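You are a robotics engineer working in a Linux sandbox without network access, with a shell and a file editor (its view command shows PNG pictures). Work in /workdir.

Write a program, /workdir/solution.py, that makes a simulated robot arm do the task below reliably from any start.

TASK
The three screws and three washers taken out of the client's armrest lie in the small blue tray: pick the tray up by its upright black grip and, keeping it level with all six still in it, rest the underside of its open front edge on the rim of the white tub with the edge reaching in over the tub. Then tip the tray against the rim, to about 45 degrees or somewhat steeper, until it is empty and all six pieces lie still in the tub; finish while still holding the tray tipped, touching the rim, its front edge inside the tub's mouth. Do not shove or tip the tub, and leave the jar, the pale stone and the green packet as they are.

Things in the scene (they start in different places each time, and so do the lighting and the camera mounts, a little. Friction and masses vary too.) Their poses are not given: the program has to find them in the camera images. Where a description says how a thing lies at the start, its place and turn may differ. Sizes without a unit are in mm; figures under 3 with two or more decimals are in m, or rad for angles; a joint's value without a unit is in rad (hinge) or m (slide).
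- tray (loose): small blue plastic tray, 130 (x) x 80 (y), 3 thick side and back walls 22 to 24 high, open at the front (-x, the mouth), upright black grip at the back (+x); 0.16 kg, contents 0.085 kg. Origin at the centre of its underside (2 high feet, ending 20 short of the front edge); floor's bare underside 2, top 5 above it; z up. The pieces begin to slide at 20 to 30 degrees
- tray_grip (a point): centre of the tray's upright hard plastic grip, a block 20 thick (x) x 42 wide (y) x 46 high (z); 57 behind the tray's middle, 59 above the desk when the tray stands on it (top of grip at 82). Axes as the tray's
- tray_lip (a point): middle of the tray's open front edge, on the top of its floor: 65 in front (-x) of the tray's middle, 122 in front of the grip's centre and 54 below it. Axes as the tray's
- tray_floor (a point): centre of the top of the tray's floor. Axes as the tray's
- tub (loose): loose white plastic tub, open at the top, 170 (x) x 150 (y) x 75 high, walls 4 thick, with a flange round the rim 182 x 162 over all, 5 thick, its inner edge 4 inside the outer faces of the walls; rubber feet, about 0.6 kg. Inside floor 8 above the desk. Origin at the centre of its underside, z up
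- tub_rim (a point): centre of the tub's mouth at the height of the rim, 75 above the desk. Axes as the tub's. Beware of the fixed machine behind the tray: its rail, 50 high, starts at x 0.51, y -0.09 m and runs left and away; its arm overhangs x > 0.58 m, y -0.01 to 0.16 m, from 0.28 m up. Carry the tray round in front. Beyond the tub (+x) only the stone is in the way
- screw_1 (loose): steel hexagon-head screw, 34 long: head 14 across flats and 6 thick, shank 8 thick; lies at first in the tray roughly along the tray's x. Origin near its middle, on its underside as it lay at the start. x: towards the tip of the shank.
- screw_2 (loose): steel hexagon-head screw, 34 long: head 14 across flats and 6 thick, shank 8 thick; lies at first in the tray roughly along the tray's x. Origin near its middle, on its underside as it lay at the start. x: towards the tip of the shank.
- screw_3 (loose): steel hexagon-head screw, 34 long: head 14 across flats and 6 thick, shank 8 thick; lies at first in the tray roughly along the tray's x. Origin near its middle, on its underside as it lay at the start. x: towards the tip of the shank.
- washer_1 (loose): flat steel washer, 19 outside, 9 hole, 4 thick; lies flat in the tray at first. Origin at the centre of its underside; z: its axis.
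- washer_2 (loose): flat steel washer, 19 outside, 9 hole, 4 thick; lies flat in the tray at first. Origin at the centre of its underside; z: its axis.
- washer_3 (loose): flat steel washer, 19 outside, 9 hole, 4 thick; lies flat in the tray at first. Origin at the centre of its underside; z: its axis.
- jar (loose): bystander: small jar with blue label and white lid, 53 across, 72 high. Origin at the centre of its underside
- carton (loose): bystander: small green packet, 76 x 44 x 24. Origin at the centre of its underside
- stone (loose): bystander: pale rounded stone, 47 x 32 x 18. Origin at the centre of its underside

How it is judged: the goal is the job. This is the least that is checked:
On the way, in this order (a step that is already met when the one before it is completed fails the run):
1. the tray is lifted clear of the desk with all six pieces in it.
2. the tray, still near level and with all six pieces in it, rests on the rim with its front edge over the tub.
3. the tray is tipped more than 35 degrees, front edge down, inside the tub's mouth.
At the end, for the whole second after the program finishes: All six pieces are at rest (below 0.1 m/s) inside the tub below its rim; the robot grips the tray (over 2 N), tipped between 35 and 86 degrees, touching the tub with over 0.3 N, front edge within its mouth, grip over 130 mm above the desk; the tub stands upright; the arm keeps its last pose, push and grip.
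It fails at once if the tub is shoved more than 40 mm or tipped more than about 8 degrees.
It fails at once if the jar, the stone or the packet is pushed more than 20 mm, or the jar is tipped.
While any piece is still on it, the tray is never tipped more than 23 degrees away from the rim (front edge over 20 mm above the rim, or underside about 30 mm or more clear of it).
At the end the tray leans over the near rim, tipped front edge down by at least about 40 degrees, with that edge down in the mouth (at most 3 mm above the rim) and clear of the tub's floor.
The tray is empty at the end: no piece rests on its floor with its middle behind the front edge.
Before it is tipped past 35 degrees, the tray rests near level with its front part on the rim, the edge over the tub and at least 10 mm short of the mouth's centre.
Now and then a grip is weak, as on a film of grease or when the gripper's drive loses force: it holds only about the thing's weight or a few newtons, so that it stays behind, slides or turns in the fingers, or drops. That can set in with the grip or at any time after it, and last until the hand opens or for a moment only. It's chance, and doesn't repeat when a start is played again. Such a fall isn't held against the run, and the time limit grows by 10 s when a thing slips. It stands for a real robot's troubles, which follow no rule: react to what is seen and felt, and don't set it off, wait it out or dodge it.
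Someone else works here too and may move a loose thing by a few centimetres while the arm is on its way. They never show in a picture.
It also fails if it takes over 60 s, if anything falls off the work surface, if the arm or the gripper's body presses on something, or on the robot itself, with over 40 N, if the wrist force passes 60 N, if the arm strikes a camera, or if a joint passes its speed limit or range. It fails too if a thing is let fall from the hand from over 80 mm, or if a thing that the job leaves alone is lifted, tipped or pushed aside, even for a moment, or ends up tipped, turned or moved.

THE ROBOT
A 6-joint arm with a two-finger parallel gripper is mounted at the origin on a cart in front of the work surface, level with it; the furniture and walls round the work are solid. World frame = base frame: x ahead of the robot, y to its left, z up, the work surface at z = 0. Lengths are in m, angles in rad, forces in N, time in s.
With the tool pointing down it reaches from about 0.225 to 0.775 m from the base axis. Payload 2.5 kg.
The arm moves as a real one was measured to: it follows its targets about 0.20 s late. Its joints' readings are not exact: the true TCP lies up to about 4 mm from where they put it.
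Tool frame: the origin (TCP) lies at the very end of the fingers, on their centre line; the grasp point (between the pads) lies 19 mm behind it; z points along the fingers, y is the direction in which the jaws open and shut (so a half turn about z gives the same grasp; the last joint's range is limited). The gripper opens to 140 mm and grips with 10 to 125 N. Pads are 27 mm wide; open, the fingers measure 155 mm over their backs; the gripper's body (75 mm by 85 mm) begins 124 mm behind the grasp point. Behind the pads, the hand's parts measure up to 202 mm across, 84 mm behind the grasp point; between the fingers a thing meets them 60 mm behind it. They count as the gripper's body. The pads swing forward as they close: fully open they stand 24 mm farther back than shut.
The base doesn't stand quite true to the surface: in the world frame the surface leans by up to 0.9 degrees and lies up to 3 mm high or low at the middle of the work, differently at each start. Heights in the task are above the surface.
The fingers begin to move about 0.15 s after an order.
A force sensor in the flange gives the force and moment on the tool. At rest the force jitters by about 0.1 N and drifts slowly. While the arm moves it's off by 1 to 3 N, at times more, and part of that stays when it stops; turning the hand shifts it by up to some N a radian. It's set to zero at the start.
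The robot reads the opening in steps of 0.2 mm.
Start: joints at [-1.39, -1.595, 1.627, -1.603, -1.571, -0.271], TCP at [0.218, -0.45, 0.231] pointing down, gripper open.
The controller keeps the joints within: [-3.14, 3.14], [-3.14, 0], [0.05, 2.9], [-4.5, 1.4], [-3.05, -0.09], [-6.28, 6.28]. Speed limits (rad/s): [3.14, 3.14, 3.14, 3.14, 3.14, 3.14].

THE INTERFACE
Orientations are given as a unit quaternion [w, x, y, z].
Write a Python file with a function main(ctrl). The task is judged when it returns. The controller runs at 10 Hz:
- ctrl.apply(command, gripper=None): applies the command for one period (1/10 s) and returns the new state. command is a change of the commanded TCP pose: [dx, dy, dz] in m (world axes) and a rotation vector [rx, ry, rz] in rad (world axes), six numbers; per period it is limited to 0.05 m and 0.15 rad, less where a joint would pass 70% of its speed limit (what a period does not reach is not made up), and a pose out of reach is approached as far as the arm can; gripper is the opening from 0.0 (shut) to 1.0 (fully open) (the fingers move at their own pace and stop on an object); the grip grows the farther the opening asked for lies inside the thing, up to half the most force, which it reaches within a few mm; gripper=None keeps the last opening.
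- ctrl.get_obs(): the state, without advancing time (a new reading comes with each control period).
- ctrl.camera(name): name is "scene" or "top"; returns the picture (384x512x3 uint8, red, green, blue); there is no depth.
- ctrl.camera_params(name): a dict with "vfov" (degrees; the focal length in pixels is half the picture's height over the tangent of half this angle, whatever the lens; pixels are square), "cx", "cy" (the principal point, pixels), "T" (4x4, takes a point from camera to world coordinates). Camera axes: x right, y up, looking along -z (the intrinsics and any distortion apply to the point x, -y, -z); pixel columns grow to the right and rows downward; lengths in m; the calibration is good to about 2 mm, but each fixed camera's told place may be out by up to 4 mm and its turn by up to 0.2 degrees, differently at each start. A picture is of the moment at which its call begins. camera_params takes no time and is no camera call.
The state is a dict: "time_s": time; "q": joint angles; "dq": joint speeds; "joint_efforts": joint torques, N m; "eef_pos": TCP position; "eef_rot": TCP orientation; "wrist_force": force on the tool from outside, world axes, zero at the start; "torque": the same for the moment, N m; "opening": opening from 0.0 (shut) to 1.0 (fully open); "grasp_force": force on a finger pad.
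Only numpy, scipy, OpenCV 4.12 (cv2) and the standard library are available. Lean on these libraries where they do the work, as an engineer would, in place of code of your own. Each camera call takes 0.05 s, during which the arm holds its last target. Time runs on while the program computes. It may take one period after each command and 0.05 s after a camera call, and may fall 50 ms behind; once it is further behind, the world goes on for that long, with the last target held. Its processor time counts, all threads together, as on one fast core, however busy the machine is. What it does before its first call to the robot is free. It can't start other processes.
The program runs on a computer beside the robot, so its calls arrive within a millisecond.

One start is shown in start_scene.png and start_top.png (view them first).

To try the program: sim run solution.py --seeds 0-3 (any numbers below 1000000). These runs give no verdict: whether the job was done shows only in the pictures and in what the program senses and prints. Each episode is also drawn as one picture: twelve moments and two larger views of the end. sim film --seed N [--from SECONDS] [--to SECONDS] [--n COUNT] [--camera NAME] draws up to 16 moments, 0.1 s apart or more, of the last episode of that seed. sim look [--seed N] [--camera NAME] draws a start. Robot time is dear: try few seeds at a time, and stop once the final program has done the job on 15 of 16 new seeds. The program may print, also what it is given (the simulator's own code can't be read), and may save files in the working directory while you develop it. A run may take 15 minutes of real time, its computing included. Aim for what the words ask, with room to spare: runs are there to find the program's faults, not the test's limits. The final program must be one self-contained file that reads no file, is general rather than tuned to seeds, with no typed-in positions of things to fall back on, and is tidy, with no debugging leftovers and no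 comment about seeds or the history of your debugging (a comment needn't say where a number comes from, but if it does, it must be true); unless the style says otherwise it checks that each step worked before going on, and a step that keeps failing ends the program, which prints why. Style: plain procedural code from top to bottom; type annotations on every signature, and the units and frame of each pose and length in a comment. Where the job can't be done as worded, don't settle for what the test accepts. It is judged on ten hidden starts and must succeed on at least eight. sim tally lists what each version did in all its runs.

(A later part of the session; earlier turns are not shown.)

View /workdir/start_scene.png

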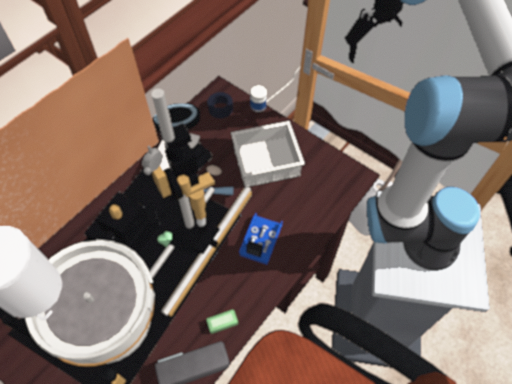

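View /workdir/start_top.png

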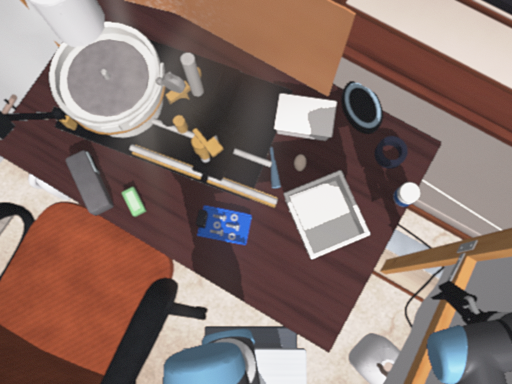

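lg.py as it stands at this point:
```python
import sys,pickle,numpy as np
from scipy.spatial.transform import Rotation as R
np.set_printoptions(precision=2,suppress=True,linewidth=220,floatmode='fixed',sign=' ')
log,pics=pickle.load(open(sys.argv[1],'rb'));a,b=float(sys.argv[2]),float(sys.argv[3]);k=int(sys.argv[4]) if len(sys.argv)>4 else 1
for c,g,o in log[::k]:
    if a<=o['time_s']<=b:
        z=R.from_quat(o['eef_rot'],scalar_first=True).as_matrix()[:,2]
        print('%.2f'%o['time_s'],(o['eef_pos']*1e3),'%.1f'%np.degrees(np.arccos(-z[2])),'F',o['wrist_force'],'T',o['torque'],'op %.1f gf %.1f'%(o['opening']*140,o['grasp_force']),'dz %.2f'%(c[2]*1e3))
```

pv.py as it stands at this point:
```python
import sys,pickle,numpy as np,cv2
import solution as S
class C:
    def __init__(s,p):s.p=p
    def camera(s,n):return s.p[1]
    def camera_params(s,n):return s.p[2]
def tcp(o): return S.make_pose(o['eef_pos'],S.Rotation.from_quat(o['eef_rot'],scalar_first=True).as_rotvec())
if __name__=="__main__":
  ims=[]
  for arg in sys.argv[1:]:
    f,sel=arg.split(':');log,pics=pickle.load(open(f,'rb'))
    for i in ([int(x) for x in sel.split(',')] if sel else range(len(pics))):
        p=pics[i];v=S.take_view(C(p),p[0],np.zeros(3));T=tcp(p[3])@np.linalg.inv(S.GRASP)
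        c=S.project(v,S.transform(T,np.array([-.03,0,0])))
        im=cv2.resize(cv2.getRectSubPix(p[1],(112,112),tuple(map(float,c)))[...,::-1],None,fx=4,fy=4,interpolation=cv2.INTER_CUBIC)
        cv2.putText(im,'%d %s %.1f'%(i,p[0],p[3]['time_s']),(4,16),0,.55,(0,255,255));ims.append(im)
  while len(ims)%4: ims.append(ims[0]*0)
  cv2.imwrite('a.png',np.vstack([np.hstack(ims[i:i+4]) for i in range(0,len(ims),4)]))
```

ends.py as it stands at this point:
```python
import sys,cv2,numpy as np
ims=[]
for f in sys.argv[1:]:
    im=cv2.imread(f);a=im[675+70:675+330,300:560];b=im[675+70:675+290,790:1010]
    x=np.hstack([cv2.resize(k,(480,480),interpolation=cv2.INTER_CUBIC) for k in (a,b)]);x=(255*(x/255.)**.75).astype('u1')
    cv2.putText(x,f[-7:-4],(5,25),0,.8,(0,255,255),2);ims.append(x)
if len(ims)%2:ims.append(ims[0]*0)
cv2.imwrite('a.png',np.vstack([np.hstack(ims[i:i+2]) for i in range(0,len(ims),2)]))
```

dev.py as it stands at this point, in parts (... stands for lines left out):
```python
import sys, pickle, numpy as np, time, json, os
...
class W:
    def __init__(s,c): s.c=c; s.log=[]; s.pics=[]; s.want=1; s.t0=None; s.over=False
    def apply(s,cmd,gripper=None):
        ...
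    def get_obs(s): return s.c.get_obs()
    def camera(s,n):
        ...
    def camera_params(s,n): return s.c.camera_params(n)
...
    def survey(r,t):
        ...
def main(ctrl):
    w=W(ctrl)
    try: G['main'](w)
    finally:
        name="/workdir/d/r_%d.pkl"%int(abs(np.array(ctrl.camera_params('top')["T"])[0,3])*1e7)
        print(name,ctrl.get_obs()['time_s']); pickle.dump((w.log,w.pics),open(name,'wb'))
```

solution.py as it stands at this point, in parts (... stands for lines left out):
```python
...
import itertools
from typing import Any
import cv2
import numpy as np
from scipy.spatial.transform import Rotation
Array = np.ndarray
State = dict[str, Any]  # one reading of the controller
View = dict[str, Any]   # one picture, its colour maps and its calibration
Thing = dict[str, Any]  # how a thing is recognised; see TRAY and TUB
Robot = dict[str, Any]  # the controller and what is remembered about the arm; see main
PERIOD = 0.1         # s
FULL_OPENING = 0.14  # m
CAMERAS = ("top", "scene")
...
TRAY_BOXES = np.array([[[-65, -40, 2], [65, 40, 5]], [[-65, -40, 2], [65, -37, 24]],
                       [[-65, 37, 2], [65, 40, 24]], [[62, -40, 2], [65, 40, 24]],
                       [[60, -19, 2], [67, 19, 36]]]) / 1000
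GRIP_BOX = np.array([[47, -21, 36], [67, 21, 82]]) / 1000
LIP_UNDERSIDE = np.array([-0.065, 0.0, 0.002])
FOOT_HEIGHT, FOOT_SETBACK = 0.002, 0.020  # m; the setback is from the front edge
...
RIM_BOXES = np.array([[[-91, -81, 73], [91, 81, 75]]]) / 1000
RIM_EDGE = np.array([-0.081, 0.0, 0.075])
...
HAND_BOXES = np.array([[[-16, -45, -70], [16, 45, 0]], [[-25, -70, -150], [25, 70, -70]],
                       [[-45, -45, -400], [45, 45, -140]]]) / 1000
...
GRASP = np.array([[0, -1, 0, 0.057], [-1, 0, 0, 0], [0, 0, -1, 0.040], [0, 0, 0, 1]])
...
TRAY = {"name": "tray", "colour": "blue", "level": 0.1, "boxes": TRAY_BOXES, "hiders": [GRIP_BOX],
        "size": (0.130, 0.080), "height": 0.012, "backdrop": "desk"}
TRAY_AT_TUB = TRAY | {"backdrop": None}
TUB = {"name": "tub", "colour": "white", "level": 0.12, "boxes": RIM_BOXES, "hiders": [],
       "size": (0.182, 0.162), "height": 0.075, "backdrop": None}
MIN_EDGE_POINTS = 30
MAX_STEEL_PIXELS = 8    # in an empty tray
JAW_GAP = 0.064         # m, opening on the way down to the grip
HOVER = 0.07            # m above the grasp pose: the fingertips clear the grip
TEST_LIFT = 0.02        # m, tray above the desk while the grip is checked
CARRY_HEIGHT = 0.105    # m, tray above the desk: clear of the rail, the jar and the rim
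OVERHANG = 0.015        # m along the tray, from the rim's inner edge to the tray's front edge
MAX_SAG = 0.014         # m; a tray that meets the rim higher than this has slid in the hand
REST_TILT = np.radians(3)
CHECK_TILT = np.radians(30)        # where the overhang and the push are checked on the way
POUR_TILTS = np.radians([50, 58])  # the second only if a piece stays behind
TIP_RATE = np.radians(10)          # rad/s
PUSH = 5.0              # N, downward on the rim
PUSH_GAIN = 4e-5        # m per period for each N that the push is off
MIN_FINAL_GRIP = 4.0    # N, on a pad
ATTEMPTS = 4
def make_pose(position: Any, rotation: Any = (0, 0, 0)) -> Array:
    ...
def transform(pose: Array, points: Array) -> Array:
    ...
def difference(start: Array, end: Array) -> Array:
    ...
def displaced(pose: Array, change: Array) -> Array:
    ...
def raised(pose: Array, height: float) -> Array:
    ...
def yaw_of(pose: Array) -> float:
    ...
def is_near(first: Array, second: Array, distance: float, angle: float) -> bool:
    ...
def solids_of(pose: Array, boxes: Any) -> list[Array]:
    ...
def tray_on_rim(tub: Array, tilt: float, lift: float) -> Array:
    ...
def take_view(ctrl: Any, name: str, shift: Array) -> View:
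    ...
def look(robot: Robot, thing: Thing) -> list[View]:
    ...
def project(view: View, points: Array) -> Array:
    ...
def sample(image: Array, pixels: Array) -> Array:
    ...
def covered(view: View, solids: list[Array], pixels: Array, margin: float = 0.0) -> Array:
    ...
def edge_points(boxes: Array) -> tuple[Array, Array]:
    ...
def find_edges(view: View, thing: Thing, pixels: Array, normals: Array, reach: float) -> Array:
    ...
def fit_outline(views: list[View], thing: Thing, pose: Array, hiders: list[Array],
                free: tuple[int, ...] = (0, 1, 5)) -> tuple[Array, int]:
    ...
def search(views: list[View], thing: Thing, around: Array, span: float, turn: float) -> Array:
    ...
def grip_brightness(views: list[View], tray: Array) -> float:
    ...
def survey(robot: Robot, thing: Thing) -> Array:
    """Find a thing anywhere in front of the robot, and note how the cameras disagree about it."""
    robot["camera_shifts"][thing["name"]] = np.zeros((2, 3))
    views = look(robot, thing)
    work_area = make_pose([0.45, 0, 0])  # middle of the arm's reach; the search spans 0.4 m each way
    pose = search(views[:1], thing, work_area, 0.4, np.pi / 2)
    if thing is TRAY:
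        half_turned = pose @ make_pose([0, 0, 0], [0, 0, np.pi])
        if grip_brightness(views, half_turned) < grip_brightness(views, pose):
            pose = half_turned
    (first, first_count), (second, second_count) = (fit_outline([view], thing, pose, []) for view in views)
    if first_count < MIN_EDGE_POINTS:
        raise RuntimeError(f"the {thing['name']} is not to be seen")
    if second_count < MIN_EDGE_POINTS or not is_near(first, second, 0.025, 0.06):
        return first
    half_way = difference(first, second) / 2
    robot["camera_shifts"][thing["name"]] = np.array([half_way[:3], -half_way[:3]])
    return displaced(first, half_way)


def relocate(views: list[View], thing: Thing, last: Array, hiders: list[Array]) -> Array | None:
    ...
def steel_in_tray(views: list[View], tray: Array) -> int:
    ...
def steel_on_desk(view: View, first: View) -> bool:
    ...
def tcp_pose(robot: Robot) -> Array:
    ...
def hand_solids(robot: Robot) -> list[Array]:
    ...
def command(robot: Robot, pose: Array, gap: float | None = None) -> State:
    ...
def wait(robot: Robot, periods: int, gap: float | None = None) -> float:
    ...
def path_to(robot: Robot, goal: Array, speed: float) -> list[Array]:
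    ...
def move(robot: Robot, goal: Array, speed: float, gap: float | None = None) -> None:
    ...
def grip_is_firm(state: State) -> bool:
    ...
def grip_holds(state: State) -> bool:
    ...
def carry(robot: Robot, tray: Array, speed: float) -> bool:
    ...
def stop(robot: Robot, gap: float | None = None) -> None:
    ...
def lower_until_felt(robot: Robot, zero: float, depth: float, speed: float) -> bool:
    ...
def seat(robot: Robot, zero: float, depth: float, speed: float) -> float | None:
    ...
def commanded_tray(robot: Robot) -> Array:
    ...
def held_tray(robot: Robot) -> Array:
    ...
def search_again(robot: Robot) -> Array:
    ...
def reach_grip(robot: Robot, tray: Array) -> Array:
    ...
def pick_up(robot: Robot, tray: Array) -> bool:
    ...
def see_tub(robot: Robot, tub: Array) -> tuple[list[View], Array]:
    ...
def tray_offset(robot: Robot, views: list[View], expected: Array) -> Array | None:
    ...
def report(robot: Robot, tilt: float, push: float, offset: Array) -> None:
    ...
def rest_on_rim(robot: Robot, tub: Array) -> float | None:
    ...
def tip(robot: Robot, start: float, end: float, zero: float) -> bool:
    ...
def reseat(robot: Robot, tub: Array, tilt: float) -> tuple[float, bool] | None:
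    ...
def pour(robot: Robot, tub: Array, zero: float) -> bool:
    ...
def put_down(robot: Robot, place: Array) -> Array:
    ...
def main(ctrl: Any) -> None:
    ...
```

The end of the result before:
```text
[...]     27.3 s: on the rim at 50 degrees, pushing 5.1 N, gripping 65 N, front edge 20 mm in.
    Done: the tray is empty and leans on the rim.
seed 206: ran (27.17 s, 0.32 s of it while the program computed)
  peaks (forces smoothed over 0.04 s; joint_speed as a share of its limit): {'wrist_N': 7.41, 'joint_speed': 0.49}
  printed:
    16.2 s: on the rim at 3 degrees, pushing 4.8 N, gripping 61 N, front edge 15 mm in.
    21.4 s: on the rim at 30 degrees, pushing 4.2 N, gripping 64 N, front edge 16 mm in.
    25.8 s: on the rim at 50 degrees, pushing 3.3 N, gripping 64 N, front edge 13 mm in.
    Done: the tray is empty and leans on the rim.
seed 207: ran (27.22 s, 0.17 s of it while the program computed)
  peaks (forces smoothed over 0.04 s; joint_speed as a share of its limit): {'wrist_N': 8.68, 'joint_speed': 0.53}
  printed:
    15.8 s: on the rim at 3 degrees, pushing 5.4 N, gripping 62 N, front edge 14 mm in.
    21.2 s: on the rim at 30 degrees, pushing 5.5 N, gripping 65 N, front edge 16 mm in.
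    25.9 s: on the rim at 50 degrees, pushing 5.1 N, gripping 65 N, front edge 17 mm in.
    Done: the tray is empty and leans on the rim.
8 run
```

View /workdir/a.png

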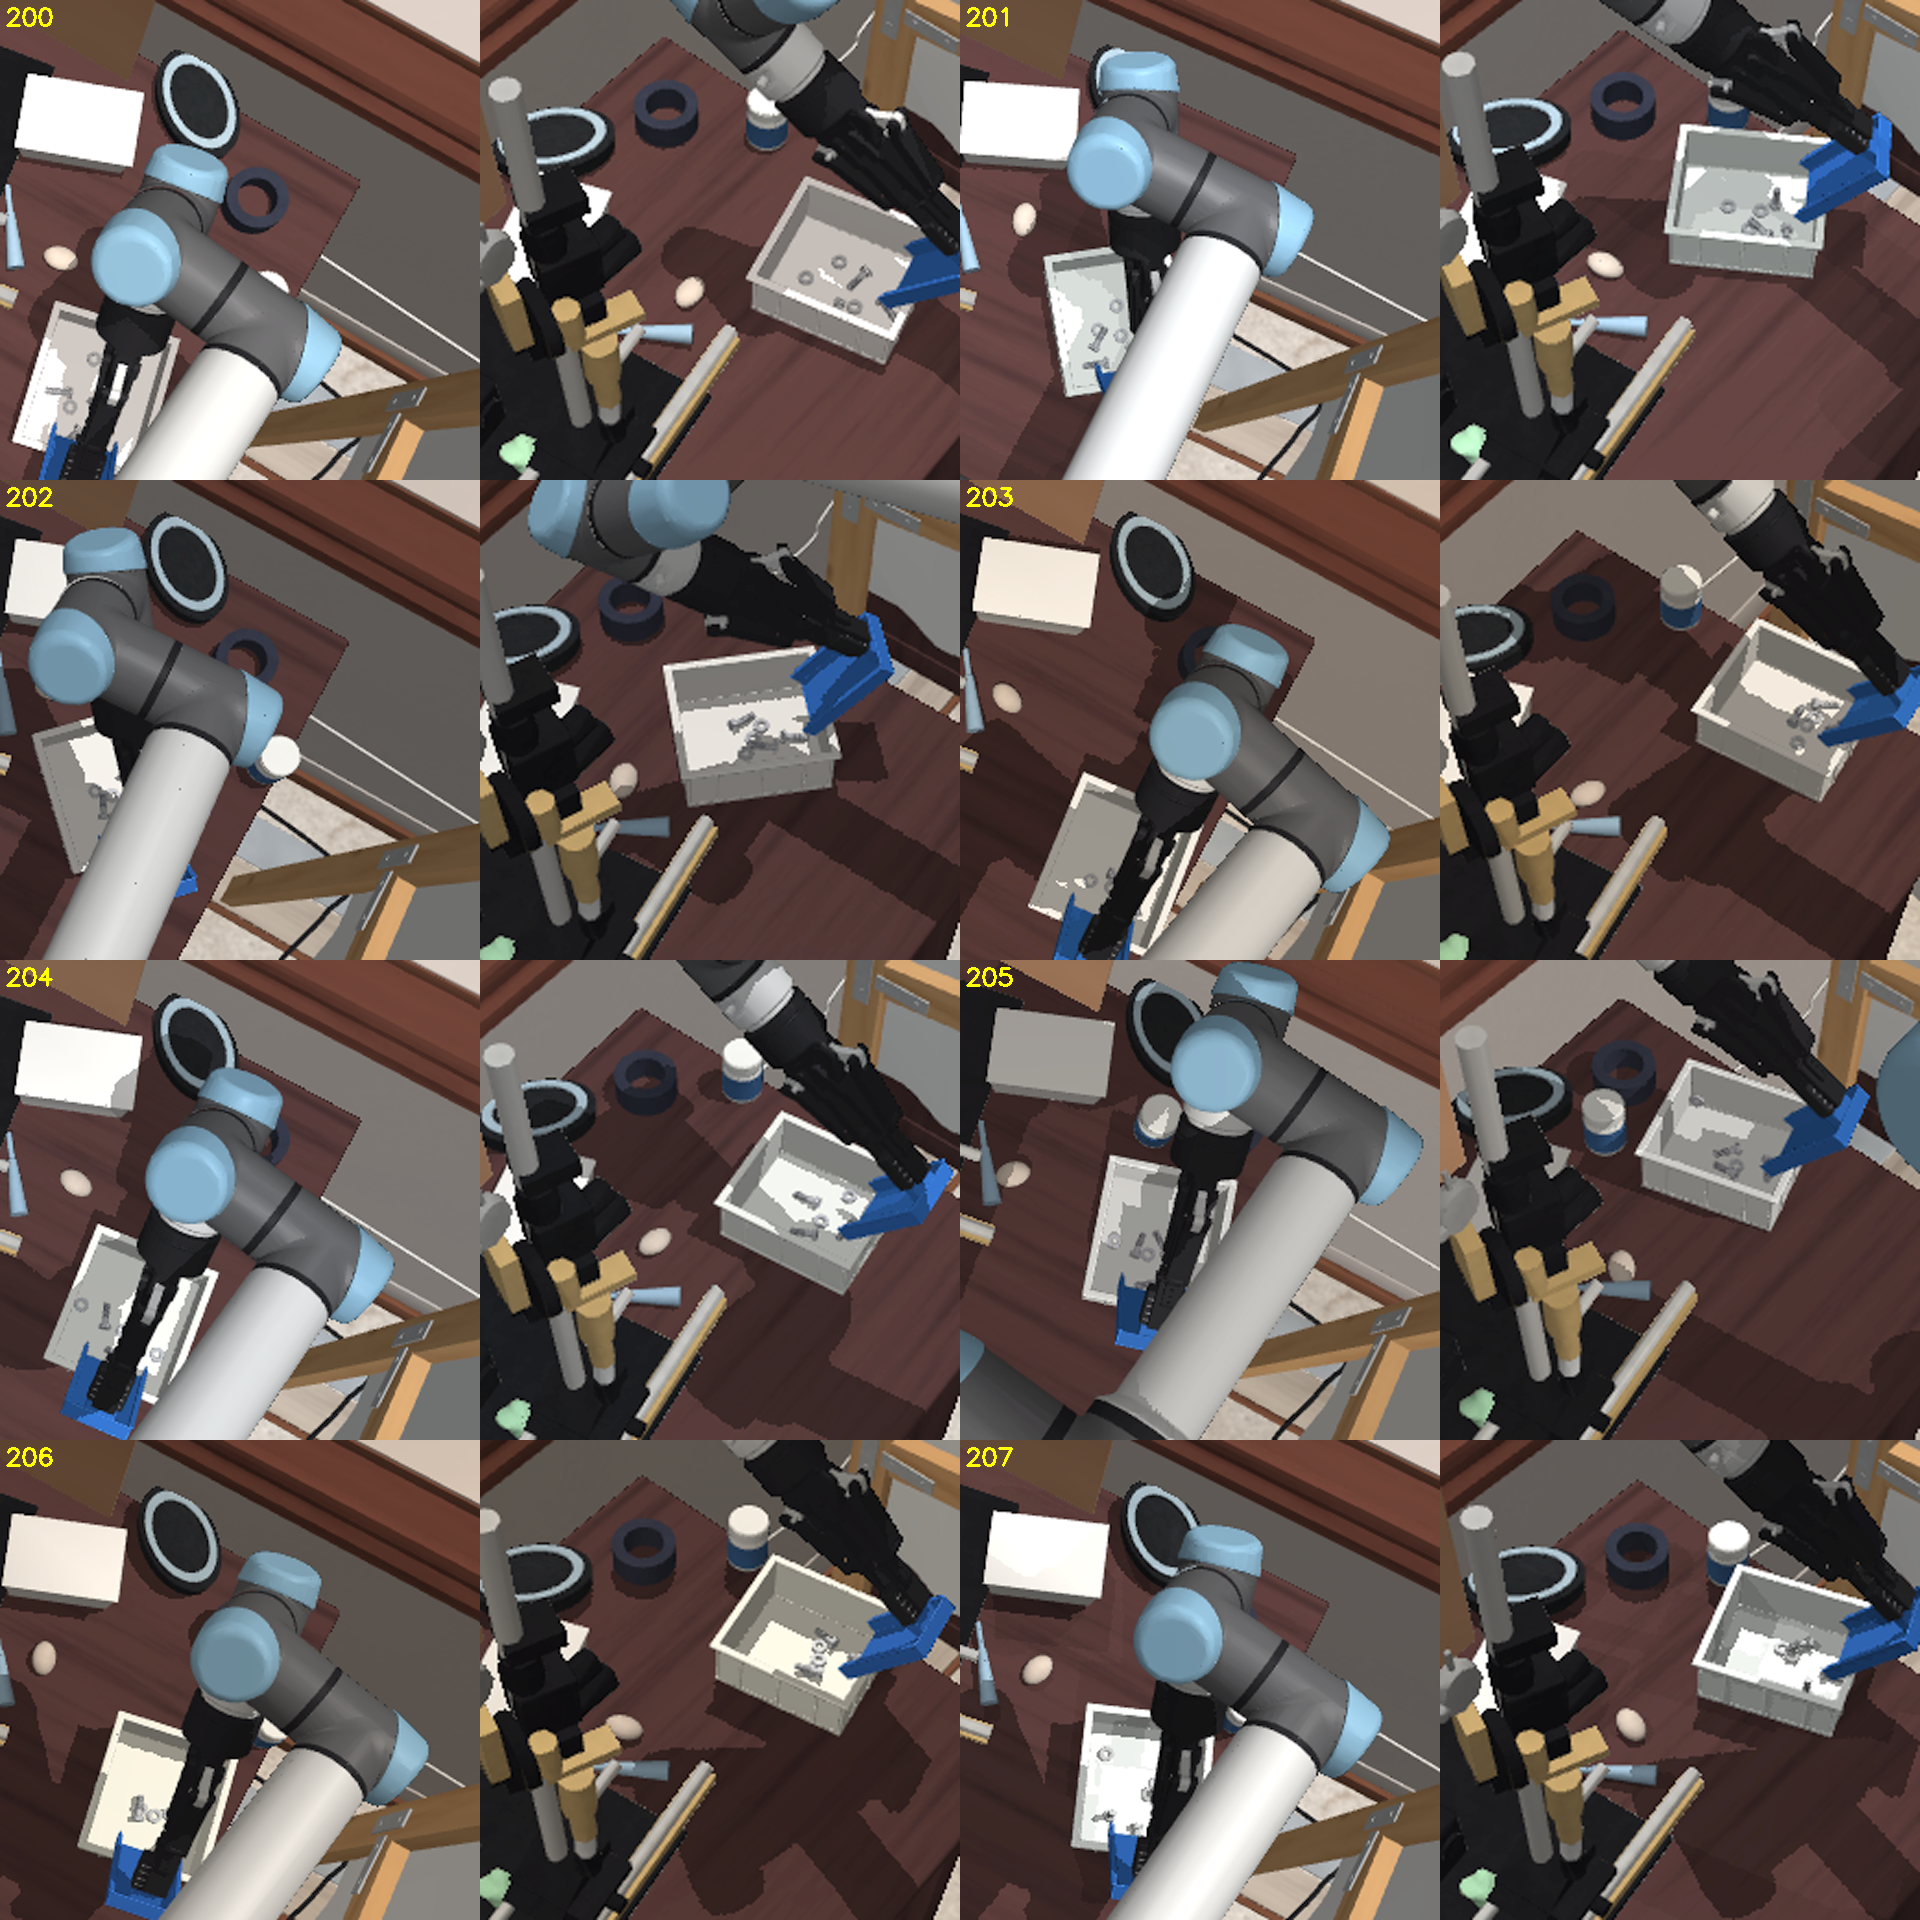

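```bash
cd /workdir; sed -i "s/    try: G\['main'\](w)/    try: G['main'](w); [w.apply(np.zeros(6)) for _ in range(15)]/" dev.py; sim run dev.py --seeds 206 | tee o.txt; f=$(grep -o '/workdir/d/r_[0-9]*.pkl' o.txt); python3 lg.py $f 21 30 | cut -c1-125
python3 - <<'E'
import pickle,glob,numpy as np,cv2,solution as S
from pv import C
mt=cv2.matchTemplate;acc=[]
for K in (1,2,3):
  def f(p,t,m):
    t=t.copy();t[...,1]=np.where(t[...,1]<0,K*t[...,1],t[...,1]);r=mt(p,t,m);acc.append(r);return r
  cv2.matchTemplate=f
  out=[]
  for fn in glob.glob('d/s_*.pkl'):
    d=pickle.load(open(fn,'rb'));v=S.take_view(C(('top',d['top'],d['top_p'])),'top',np.zeros(3));acc.clear()
    S.search([v],S.TUB,S.make_pose([.45,0,0]),.4,np.pi/2);m=np.max(acc,0);r,c=np.unravel_index(m.argmax(),m.shape);b=m.max();m[max(r-12,0):r+12,max(c-12,0):c+12]=0
    r,c=np.unravel_index(m.argmax(),m.shape)
    out.append('%.2f/%.2f(%d,%d)'%(b,m.max(),5+r/2,c/2-40))
  print(*out)
E
```

```text
seed 206: ran (28.54 s, 0.19 s of it while the program computed)
  peaks (forces smoothed over 0.04 s; joint_speed as a share of its limit): {'wrist_N': 5.12, 'joint_speed': 0.49}
  printed:
    16.0 s: on the rim at 3 degrees, pushing 5.4 N, gripping 61 N, front edge 15 mm in.
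    21.2 s: on the rim at 30 degrees, pushing 4.2 N, gripping 63 N, front edge 16 mm in.
    25.7 s: on the rim at 50 degrees, pushing 4.0 N, gripping 63 N, front edge 13 mm in.
    Done: the tray is empty and leans on the rim.
    /workdir/d/r_2716959.pkl 27.2417
seed 206 drawn, picture: /workdir/pics/film_52_206.png
1 run
21.04 [ 292.92 -231.75  159.96] 30.0 F [ 1.72 -0.98  2.22] T [-0.41 -1.17 -0.02] op 18.3 gf 62.7 dz -0.06
21.14 [ 292.93 -231.77  159.90] 30.0 F [ 1.75 -1.23  2.57] T [-0.40 -1.19 -0.02] op 18.3 gf 62.7 dz -0.05
21.34 [ 292.98 -231.74  159.91] 30.0 F [ 1.68 -0.84  2.54] T [-0.39 -1.15 -0.02] op 18.3 gf 62.7 dz 1.27
21.44 [ 293.63 -231.99  160.49] 30.5 F [ 1.86 -0.71  1.77] T [-0.41 -1.29 -0.02] op 18.3 gf 62.7 dz 1.21
21.54 [ 294.74 -232.32  161.41] 31.2 F [ 1.79 -0.83  2.13] T [-0.39 -1.24 -0.01] op 18.3 gf 62.7 dz 1.15
21.64 [ 296.09 -232.81  162.50] 32.1 F [ 1.45 -1.23  2.36] T [-0.38 -1.24 -0.03] op 18.3 gf 62.7 dz 1.14
21.74 [ 297.58 -233.28  163.59] 33.1 F [ 1.58 -0.67  2.05] T [-0.39 -1.27 -0.03] op 18.3 gf 62.7 dz 1.12
21.84 [ 299.05 -233.79  164.73] 34.1 F [ 1.25 -0.73  2.68] T [-0.39 -1.31 -0.01] op 18.3 gf 62.6 dz 1.08
21.94 [ 300.58 -234.28  165.84] 35.1 F [ 1.26 -0.40  2.84] T [-0.37 -1.30 -0.02] op 18.3 gf 62.7 dz 1.08
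22.04 [ 302.12 -234.81  166.92] 36.1 F [ 1.87 -0.49  2.64] T [-0.39 -1.34 -0.02] op 18.3 gf 62.7 dz 1.06
22.14 [ 303.72 -235.33  167.99] 37.1 F [ 2.14 -0.23  2.57] T [-0.40 -1.38 -0.04] op 18.3 gf 62.7 dz 1.02
22.24 [ 305.26 -235.85  169.04] 38.1 F [ 1.74 -0.74  2.46] T [-0.40 -1.41 -0.02] op 18.3 gf 62.7 dz 0.99
22.34 [ 306.86 -236.36  170.03] 39.1 F [ 1.89 -1.14  2.22] T [-0.43 -1.46 -0.02] op 18.3 gf 62.7 dz 0.95
22.44 [ 308.47 -236.93  171.00] 40.1 F [ 1.81 -0.72  2.05] T [-0.43 -1.49  0.00] op 18.3 gf 62.7 dz 0.91
22.54 [ 310.11 -237.44  171.94] 41.1 F [ 2.18 -1.16  2.34] T [-0.45 -1.55 -0.02] op 18.3 gf 62.7 dz 0.87
22.64 [ 311.76 -238.03  172.86] 42.1 F [ 2.13 -1.21  2.55] T [-0.43 -1.54 -0.02] op 18.3 gf 62.7 dz 0.86
22.74 [ 313.43 -238.56  173.71] 43.1 F [ 2.13 -0.97  2.38] T [-0.46 -1.60 -0.02] op 18.3 gf 62.7 dz 0.83
22.84 [ 315.08 -239.15  174.59] 44.1 F [ 2.32 -1.07  1.96] T [-0.49 -1.63 -0.01] op 18.3 gf 62.7 dz 0.80
22.94 [ 316.82 -239.71  175.40] 45.1 F [ 2.29 -0.95  2.53] T [-0.47 -1.64 -0.03] op 18.3 gf 62.7 dz 0.75
23.04 [ 318.51 -240.26  176.16] 46.1 F [ 1.93 -0.97  2.85] T [-0.49 -1.68 -0.00] op 18.3 gf 62.7 dz 0.74
23.14 [ 320.27 -240.86  176.93] 47.1 F [ 2.30 -0.87  2.45] T [-0.51 -1.71 -0.01] op 18.3 gf 62.7 dz 0.72
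23.24 [ 321.98 -241.41  177.65] 48.1 F [ 2.50 -1.36  2.34] T [-0.50 -1.71 -0.01] op 18.3 gf 62.7 dz 0.67
23.34 [ 323.64 -241.96  178.39] 49.0 F [ 2.18 -1.19  0.76] T [-0.65 -2.03  0.01] op 18.3 gf 62.7 dz 2.50
23.44 [ 324.55 -242.27  179.58] 49.6 F [ 0.65 -0.73 -1.25] T [-0.67 -1.94  0.04] op 18.3 gf 62.5 dz 0.00
23.54 [ 324.83 -242.33  180.55] 49.8 F [ 0.14 -0.70 -1.53] T [-0.60 -1.76  0.00] op 18.3 gf 62.4 dz 0.00
23.64 [ 324.98 -242.37  181.00] 49.9 F [ 0.14 -0.51 -1.61] T [-0.60 -1.75  0.01] op 18.3 gf 62.4 dz 0.00
23.74 [ 325.01 -242.38  181.16] 50.0 F [-0.06 -0.77 -1.58] T [-0.60 -1.77  0.01] op 18.3 gf 62.4 dz 0.00
23.84 [ 325.03 -242.40  181.24] 50.0 F [-0.13 -0.71 -1.55] T [-0.60 -1.76  0.01] op 18.3 gf 62.4 dz 0.00
23.94 [ 325.04 -242.42  181.27] 50.0 F [-0.14 -0.52 -1.60] T [-0.60 -1.76  0.01] op 18.3 gf 62.4 dz 0.00
24.04 [ 325.02 -242.40  181.25] 50.0 F [-0.06 -0.66 -1.72] T [-0.59 -1.76  0.02] op 18.3 gf 62.4 dz -0.30
24.14 [ 325.04 -242.38  181.14] 50.0 F [ 0.12 -0.56 -1.61] T [-0.60 -1.77  0.01] op 18.3 gf 62.4 dz -0.30
24.24 [ 325.02 -242.37  180.90] 50.0 F [-0.06 -0.64 -1.62] T [-0.58 -1.78  0.01] op 18.3 gf 62.4 dz -0.30
24.34 [ 325.03 -242.39  180.64] 50.0 F [-0.11 -0.74 -1.67] T [-0.59 -1.77  0.00] op 18.3 gf 62.4 dz -0.30
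24.44 [ 325.04 -242.43  180.37] 50.0 F [ 0.37 -0.69 -1.10] T [-0.60 -1.76  0.01] op 18.3 gf 62.5 dz -0.30
24.54 [ 325.07 -242.42  180.07] 50.0 F [ 0.81 -0.69 -0.41] T [-0.60 -1.76  0.01] op 18.3 gf 62.5 dz -0.30
24.64 [ 325.09 -242.44  179.80] 50.0 F [ 1.16 -1.01  0.76] T [-0.60 -1.77  0.03] op 18.3 gf 62.6 dz -0.30
24.74 [ 325.14 -242.47  179.56] 50.0 F [ 1.74 -1.21  1.03] T [-0.60 -1.77  0.02] op 18.3 gf 62.6 dz 0.50
24.84 [ 325.13 -242.48  179.58] 50.0 F [ 1.26 -1.13  0.46] T [-0.65 -1.88  0.04] op 18.3 gf 62.7 dz 0.00
24.94 [ 325.13 -242.47  179.65] 50.0 F [ 1.22 -1.12 -0.16] T [-0.67 -1.95  0.04] op 18.3 gf 62.6 dz -0.12
25.04 [ 325.18 -242.48  179.60] 50.0 F [ 1.32 -0.95 -0.02] T [-0.68 -1.97  0.04] op 18.3 gf 62.6 dz -0.14
25.14 [ 325.17 -242.46  179.57] 50.0 F [ 1.45 -1.28  0.93] T [-0.62 -1.82  0.03] op 18.3 gf 62.6 dz -0.14
25.24 [ 325.17 -242.49  179.51] 50.0 F [ 1.88 -1.03  1.39] T [-0.60 -1.77  0.04] op 18.3 gf 62.6 dz -0.10
25.34 [ 325.14 -242.48  179.38] 50.0 F [ 1.78 -1.02  1.78] T [-0.59 -1.77  0.03] op 18.3 gf 62.7 dz -0.08
25.44 [ 325.17 -242.51  179.29] 50.0 F [ 1.99 -1.18  1.94] T [-0.60 -1.77  0.03] op 18.3 gf 62.7 dz -0.07
25.54 [ 325.19 -242.51  179.22] 49.9 F [ 2.21 -1.44  2.05] T [-0.60 -1.77  0.05] op 18.3 gf 62.7 dz -0.06
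25.64 [ 325.19 -242.50  179.16] 49.9 F [ 2.12 -1.18  2.38] T [-0.60 -1.77  0.04] op 18.3 gf 62.7 dz -0.06
25.84 [ 325.21 -242.53  179.09] 49.9 F [ 2.31 -1.05  2.66] T [-0.59 -1.72  0.03] op 18.3 gf 62.7 dz 0.00
25.94 [ 325.22 -242.55  179.07] 49.9 F [ 2.62 -1.39  2.57] T [-0.59 -1.73  0.04] op 18.3 gf 62.7 dz 0.00
26.04 [ 325.21 -242.53  179.07] 49.9 F [ 2.48 -1.27  2.82] T [-0.58 -1.73  0.03] op 18.3 gf 62.7 dz 0.00
26.14 [ 325.22 -242.54  179.09] 49.9 F [ 2.25 -1.33  2.86] T [-0.59 -1.72  0.05] op 18.3 gf 62.7 dz 0.00
26.24 [ 325.22 -242.53  179.08] 49.9 F [ 2.40 -1.28  2.99] T [-0.58 -1.73  0.03] op 18.3 gf 62.7 dz 0.00
26.34 [ 325.21 -242.54  179.07] 49.9 F [ 2.38 -1.25  2.92] T [-0.58 -1.73  0.04] op 18.3 gf 62.7 dz 0.00
26.44 [ 325.21 -242.53  179.09] 49.9 F [ 2.31 -1.08  2.68] T [-0.58 -1.74  0.04] op 18.3 gf 62.7 dz 0.00
26.54 [ 325.23 -242.50  179.07] 49.9 F [ 2.42 -1.12  2.92] T [-0.58 -1.73  0.03] op 18.3 gf 62.7 dz 0.00
26.64 [ 325.21 -242.50  179.06] 49.9 F [ 2.24 -1.10  2.92] T [-0.57 -1.73  0.03] op 18.3 gf 62.7 dz 0.00
26.74 [ 325.22 -242.53  179.06] 49.9 F [ 2.49 -1.13  2.77] T [-0.57 -1.72  0.04] op 18.3 gf 62.7 dz 0.00
26.84 [ 325.22 -242.52  179.08] 49.9 F [ 2.34 -1.11  2.99] T [-0.58 -1.72  0.03] op 18.3 gf 62.7 dz 0.00
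26.94 [ 325.21 -242.52  179.07] 49.9 F [ 2.27 -1.15  2.79] T [-0.58 -1.73  0.03] op 18.3 gf 62.7 dz 0.00
27.04 [ 325.21 -242.52  179.06] 49.9 F [ 2.38 -1.05  2.75] T [-0.58 -1.72  0.04] op 18.3 gf 62.7 dz 0.00
27.14 [ 325.21 -242.54  179.08] 49.9 F [ 2.42 -1.49  2.60] T [-0.57 -1.72  0.04] op 18.3 gf 62.7 dz 0.00
27.24 [ 325.20 -242.51  179.07] 49.9 F [ 2.39 -1.17  2.66] T [-0.58 -1.73  0.04] op 18.3 gf 62.7 dz 0.00
1.04/0.73(22,-35) 1.13/0.74(22,-35) 1.10/0.74(23,-36) 1.13/0.73(23,-36) 1.05/0.61(22,-35) 1.13/0.74(22,-36) 1.10/0.73(22,-35) 1.20/0.73(22,-35) 1.14/0.73(21,-35) 1.12/0.77(23,-35) 1.12/0.70(22,-35) 1.02/0.75(23,-35) 1.14/0.70(23,-35) 1.07/0.73(22,-34) 0.85/0.67(21,-35) 0.93/0.62(22,-35)
1.04/0.73(22,-35) 1.13/0.72(22,-35) 1.10/0.73(23,-36) 1.13/0.71(22,-36) 1.04/0.60(22,-35) 1.13/0.73(22,-36) 1.09/0.72(22,-35) 1.19/0.71(22,-35) 1.12/0.72(21,-35) 1.11/0.75(23,-35) 1.10/0.69(22,-35) 1.02/0.73(23,-35) 1.12/0.69(23,-35) 1.06/0.72(22,-34) 0.84/0.66(21,-35) 0.92/0.61(22,-35)
1.03/0.72(22,-35) 1.12/0.70(22,-35) 1.09/0.72(23,-36) 1.13/0.70(22,-36) 1.02/0.59(22,-35) 1.12/0.71(22,-36) 1.09/0.72(22,-35) 1.19/0.70(22,-35) 1.11/0.72(21,-35) 1.10/0.73(23,-35) 1.09/0.67(21,-35) 1.02/0.72(22,-35) 1.11/0.67(23,-35) 1.05/0.72(22,-34) 0.83/0.65(21,-35) 0.92/0.60(22,-35)
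```

```bash
cd /workdir; python3 - <<'E'
import pickle,glob,numpy as np,cv2,solution as S
from pv import C
mt=cv2.matchTemplate;acc=[]
def f(p,t,m):
    r=mt(p,t,m);acc.append(r);return r
cv2.matchTemplate=f
for th in (S.TUB,S.TRAY):
  for fn in glob.glob('d/s_*.pkl'):
    d=pickle.load(open(fn,'rb'));v=[S.take_view(C((n,d[n],d[n+'_p'])),n,np.zeros(3)) for n in S.CAMERAS]
    p1=S.search(v[:1],th,S.make_pose([.45,0,0]),.4,np.pi/2);acc.clear()
    p=S.search(v,th,S.make_pose([.45,0,0]),.4,np.pi/2);m=np.max(acc,0);r,c=np.unravel_index(m.argmax(),m.shape);b=m.max();m[max(r-12,0):r+12,max(c-12,0):c+12]=0
    r,c=np.unravel_index(m.argmax(),m.shape)
    fits=[[S.fit_outline([w],th,q,[]) for w in v] for q in (p1,p)]
    print('%.2f/%.2f(%d,%d)'%(b,m.max(),5+r/2,c/2-40),(S.difference(p1,p)[[0,1,5]]*[1e3,1e3,57]).round(),[(round(1e3*np.linalg.norm(S.difference(a[0],b[0])[:3]),1),a[1],b[1]) for a,b in zip(*fits)])
E
```

```text
0.84/0.47(20,-38) [5. 0. 0.] [(np.float64(0.0), 332, 332), (np.float64(0.0), 244, 243)]
0.92/0.51(20,-36) [0. 0. 0.] [(np.float64(0.0), 332, 332), (np.float64(0.0), 244, 244)]
0.87/0.50(11,-9) [0. 0. 0.] [(np.float64(0.0), 332, 332), (np.float64(0.0), 241, 241)]
0.95/0.52(11,-9) [0. 0. 0.] [(np.float64(0.0), 332, 332), (np.float64(0.0), 244, 244)]
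0.86/0.51(21,-36) [0. 0. 0.] [(np.float64(0.0), 332, 332), (np.float64(0.0), 244, 244)]
0.96/0.55(21,-37) [0. 0. 0.] [(np.float64(0.0), 332, 332), (np.float64(0.0), 244, 244)]
0.93/0.47(21,-37) [0. 0. 0.] [(np.float64(0.0), 293, 293), (np.float64(0.0), 243, 243)]
1.06/0.49(10,-9) [0. 0. 0.] [(np.float64(0.0), 332, 332), (np.float64(0.0), 244, 244)]
1.02/0.46(20,-37) [ 0. -5.  0.] [(np.float64(0.0), 332, 332), (np.float64(0.0), 244, 244)]
0.89/0.53(21,-37) [0. 0. 0.] [(np.float64(0.0), 332, 332), (np.float64(0.0), 205, 205)]
0.85/0.52(21,-36) [0. 5. 0.] [(np.float64(0.0), 332, 332), (np.float64(0.0), 166, 166)]
0.85/0.51(20,-37) [0. 0. 0.] [(np.float64(0.0), 332, 332), (np.float64(0.0), 244, 244)]
0.98/0.47(21,-36) [0. 0. 0.] [(np.float64(0.0), 293, 293), (np.float64(0.0), 244, 244)]
0.93/0.45(21,-35) [5. 0. 0.] [(np.float64(0.0), 293, 293), (np.float64(0.0), 205, 205)]
0.70/0.42(10,-9) [0. 0. 7.] [(np.float64(0.0), 293, 293), (np.float64(0.0), 166, 166)]
0.75/0.46(20,-37) [0. 0. 0.] [(np.float64(0.0), 332, 332), (np.float64(0.0), 244, 244)]
0.86/0.13(40,-23) [0. 5. 0.] [(np.float64(0.0), 157, 157), (np.float64(0.0), 149, 147)]
0.84/0.13(55,-25) [0. 0. 0.] [(np.float64(0.0), 133, 133), (np.float64(0.0), 152, 152)]
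0.82/0.14(36,-17) [0. 0. 0.] [(np.float64(0.0), 184, 184), (np.float64(0.0), 169, 169)]
0.90/0.13(35,-15) [0. 0. 0.] [(np.float64(0.0), 167, 167), (np.float64(0.0), 154, 154)]
0.77/0.12(80,-32) [ 0. 10.  7.] [(np.float64(0.0), 181, 181), (np.float64(0.0), 181, 181)]
0.82/0.12(80,-32) [5. 5. 0.] [(np.float64(0.0), 177, 177), (np.float64(0.0), 156, 158)]
0.72/0.13(55,-20) [-10.   0.   0.] [(np.float64(0.0), 176, 176), (np.float64(0.0), 154, 154)]
0.85/0.15(47,-20) [-5.  0.  0.] [(np.float64(0.1), 164, 162), (np.float64(0.1), 127, 127)]
0.86/0.15(39,-14) [5. 5. 0.] [(np.float64(0.0), 176, 176), (np.float64(0.0), 158, 158)]
0.93/0.13(45,-13) [0. 0. 0.] [(np.float64(0.0), 171, 171), (np.float64(0.0), 153, 153)]
0.90/0.14(36,-15) [0. 5. 0.] [(np.float64(0.0), 166, 166), (np.float64(0.0), 152, 150)]
0.74/0.13(80,-32) [-5.  5.  7.] [(np.float64(0.0), 170, 170), (np.float64(0.0), 154, 154)]
0.81/0.14(51,-23) [-5.  0.  0.] [(np.float64(0.0), 180, 180), (np.float64(0.0), 124, 124)]
0.81/0.14(51,-23) [5. 5. 0.] [(np.float64(0.0), 185, 185), (np.float64(0.0), 146, 147)]
0.79/0.14(42,-26) [0. 5. 0.] [(np.float64(0.0), 176, 176), (np.float64(0.0), 181, 181)]
0.86/0.13(47,12) [0. 0. 0.] [(np.float64(0.0), 169, 169), (np.float64(0.0), 126, 126)]
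```

```bash
cd /workdir; sed -i 's/search(views\[:1\], thing, work_area/search(views, thing, work_area/' solution.py; md5sum solution.py; sim run solution.py --seeds 300-307 | grep -v drawn; python3 ends.py pics/film_*_30[0-7].png
```

View /workdir/a.png

```text
9115a1c08d9357c002eb140fdf0cdfa2  solution.py
seed 300: ran (28.57 s, 0.22 s of it while the program computed)
  peaks (forces smoothed over 0.04 s; joint_speed as a share of its limit): {'wrist_N': 5.07, 'joint_speed': 0.42}
  printed:
    17.2 s: on the rim at 3 degrees, pushing 5.5 N, gripping 61 N, front edge 14 mm in.
    22.5 s: on the rim at 30 degrees, pushing 5.8 N, gripping 65 N, front edge 16 mm in.
    27.2 s: on the rim at 50 degrees, pushing 5.3 N, gripping 65 N, front edge 17 mm in.
    Done: the tray is empty and leans on the rim.
seed 301: ran (29.04 s, 0.39 s of it while the program computed)
  peaks (forces smoothed over 0.04 s; joint_speed as a share of its limit): {'wrist_N': 6.47, 'joint_speed': 0.49}
  printed:
    17.7 s: on the rim at 3 degrees, pushing 4.8 N, gripping 41 N, front edge 16 mm in.
    23.1 s: on the rim at 30 degrees, pushing 4.8 N, gripping 40 N, front edge 16 mm in.
    27.7 s: on the rim at 50 degrees, pushing 3.9 N, gripping 40 N, front edge 17 mm in.
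    Done: the tray is empty and leans on the rim.
seed 302: ran (28.18 s, 0.23 s of it while the program computed)
  peaks (forces smoothed over 0.04 s; joint_speed as a share of its limit): {'wrist_N': 8.14, 'joint_speed': 0.37}
  printed:
    17.0 s: on the rim at 3 degrees, pushing 5.3 N, gripping 61 N, front edge 14 mm in.
    22.3 s: on the rim at 30 degrees, pushing 5.3 N, gripping 63 N, front edge 15 mm in.
    26.9 s: on the rim at 50 degrees, pushing 5.3 N, gripping 63 N, front edge 16 mm in.
    Done: the tray is empty and leans on the rim.
seed 303: ran (27.49 s, 0.24 s of it while the program computed)
  peaks (forces smoothed over 0.04 s; joint_speed as a share of its limit): {'wrist_N': 8.34, 'joint_speed': 0.5}
  printed:
    16.2 s: on the rim at 3 degrees, pushing 5.1 N, gripping 61 N, front edge 14 mm in.
    21.6 s: on the rim at 30 degrees, pushing 4.5 N, gripping 63 N, front edge 15 mm in.
    26.2 s: on the rim at 50 degrees, pushing 3.8 N, gripping 63 N, front edge 14 mm in.
    Done: the tray is empty and leans on the rim.
seed 304: ran (28.86 s, 0.21 s of it while the program computed)
  peaks (forces smoothed over 0.04 s; joint_speed as a share of its limit): {'wrist_N': 4.87, 'joint_speed': 0.53}
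  printed:
    17.5 s: on the rim at 3 degrees, pushing 5.0 N, gripping 61 N, front edge 14 mm in.
    22.8 s: on the rim at 30 degrees, pushing 5.0 N, gripping 64 N, front edge 18 mm in.
    27.6 s: on the rim at 50 degrees, pushing 3.9 N, gripping 64 N, front edge 21 mm in.
    Done: the tray is empty and leans on the rim.
seed 305: ran (30.27 s, 0.32 s of it while the program computed)
  peaks (forces smoothed over 0.04 s; joint_speed as a share of its limit): {'wrist_N': 7.56, 'joint_speed': 0.43}
  printed:
    18.8 s: on the rim at 3 degrees, pushing 5.3 N, gripping 61 N, front edge 14 mm in.
    24.2 s: on the rim at 30 degrees, pushing 5.7 N, gripping 65 N, front edge 16 mm in.
    29.0 s: on the rim at 50 degrees, pushing 5.4 N, gripping 65 N, front edge 18 mm in.
    Done: the tray is empty and leans on the rim.
seed 306: ran (31.07 s, 0.42 s of it while the program computed)
  peaks (forces smoothed over 0.04 s; joint_speed as a share of its limit): {'wrist_N': 5.68, 'joint_speed': 0.53}
  printed:
    19.1 s: on the rim at 3 degrees, pushing 4.8 N, gripping 62 N, front edge 14 mm in.
    24.5 s: on the rim at 30 degrees, pushing 4.3 N, gripping 65 N, front edge 20 mm in.
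    29.8 s: on the rim at 50 degrees, pushing 4.2 N, gripping 65 N, front edge 25 mm in.
    Done: the tray is empty and leans on the rim.
seed 307: ran (29.22 s, 0.57 s of it while the program computed)
  peaks (forces smoothed over 0.04 s; joint_speed as a share of its limit): {'wrist_N': 10.49, 'joint_speed': 0.48}
  printed:
    17.9 s: on the rim at 3 degrees, pushing 5.1 N, gripping 61 N, front edge 14 mm in.
    23.2 s: on the rim at 30 degrees, pushing 4.6 N, gripping 67 N, front edge 15 mm in.
    27.9 s: on the rim at 50 degrees, pushing 5.3 N, gripping 67 N, front edge 17 mm in.
    Done: the tray is empty and leans on the rim.
8 run
```

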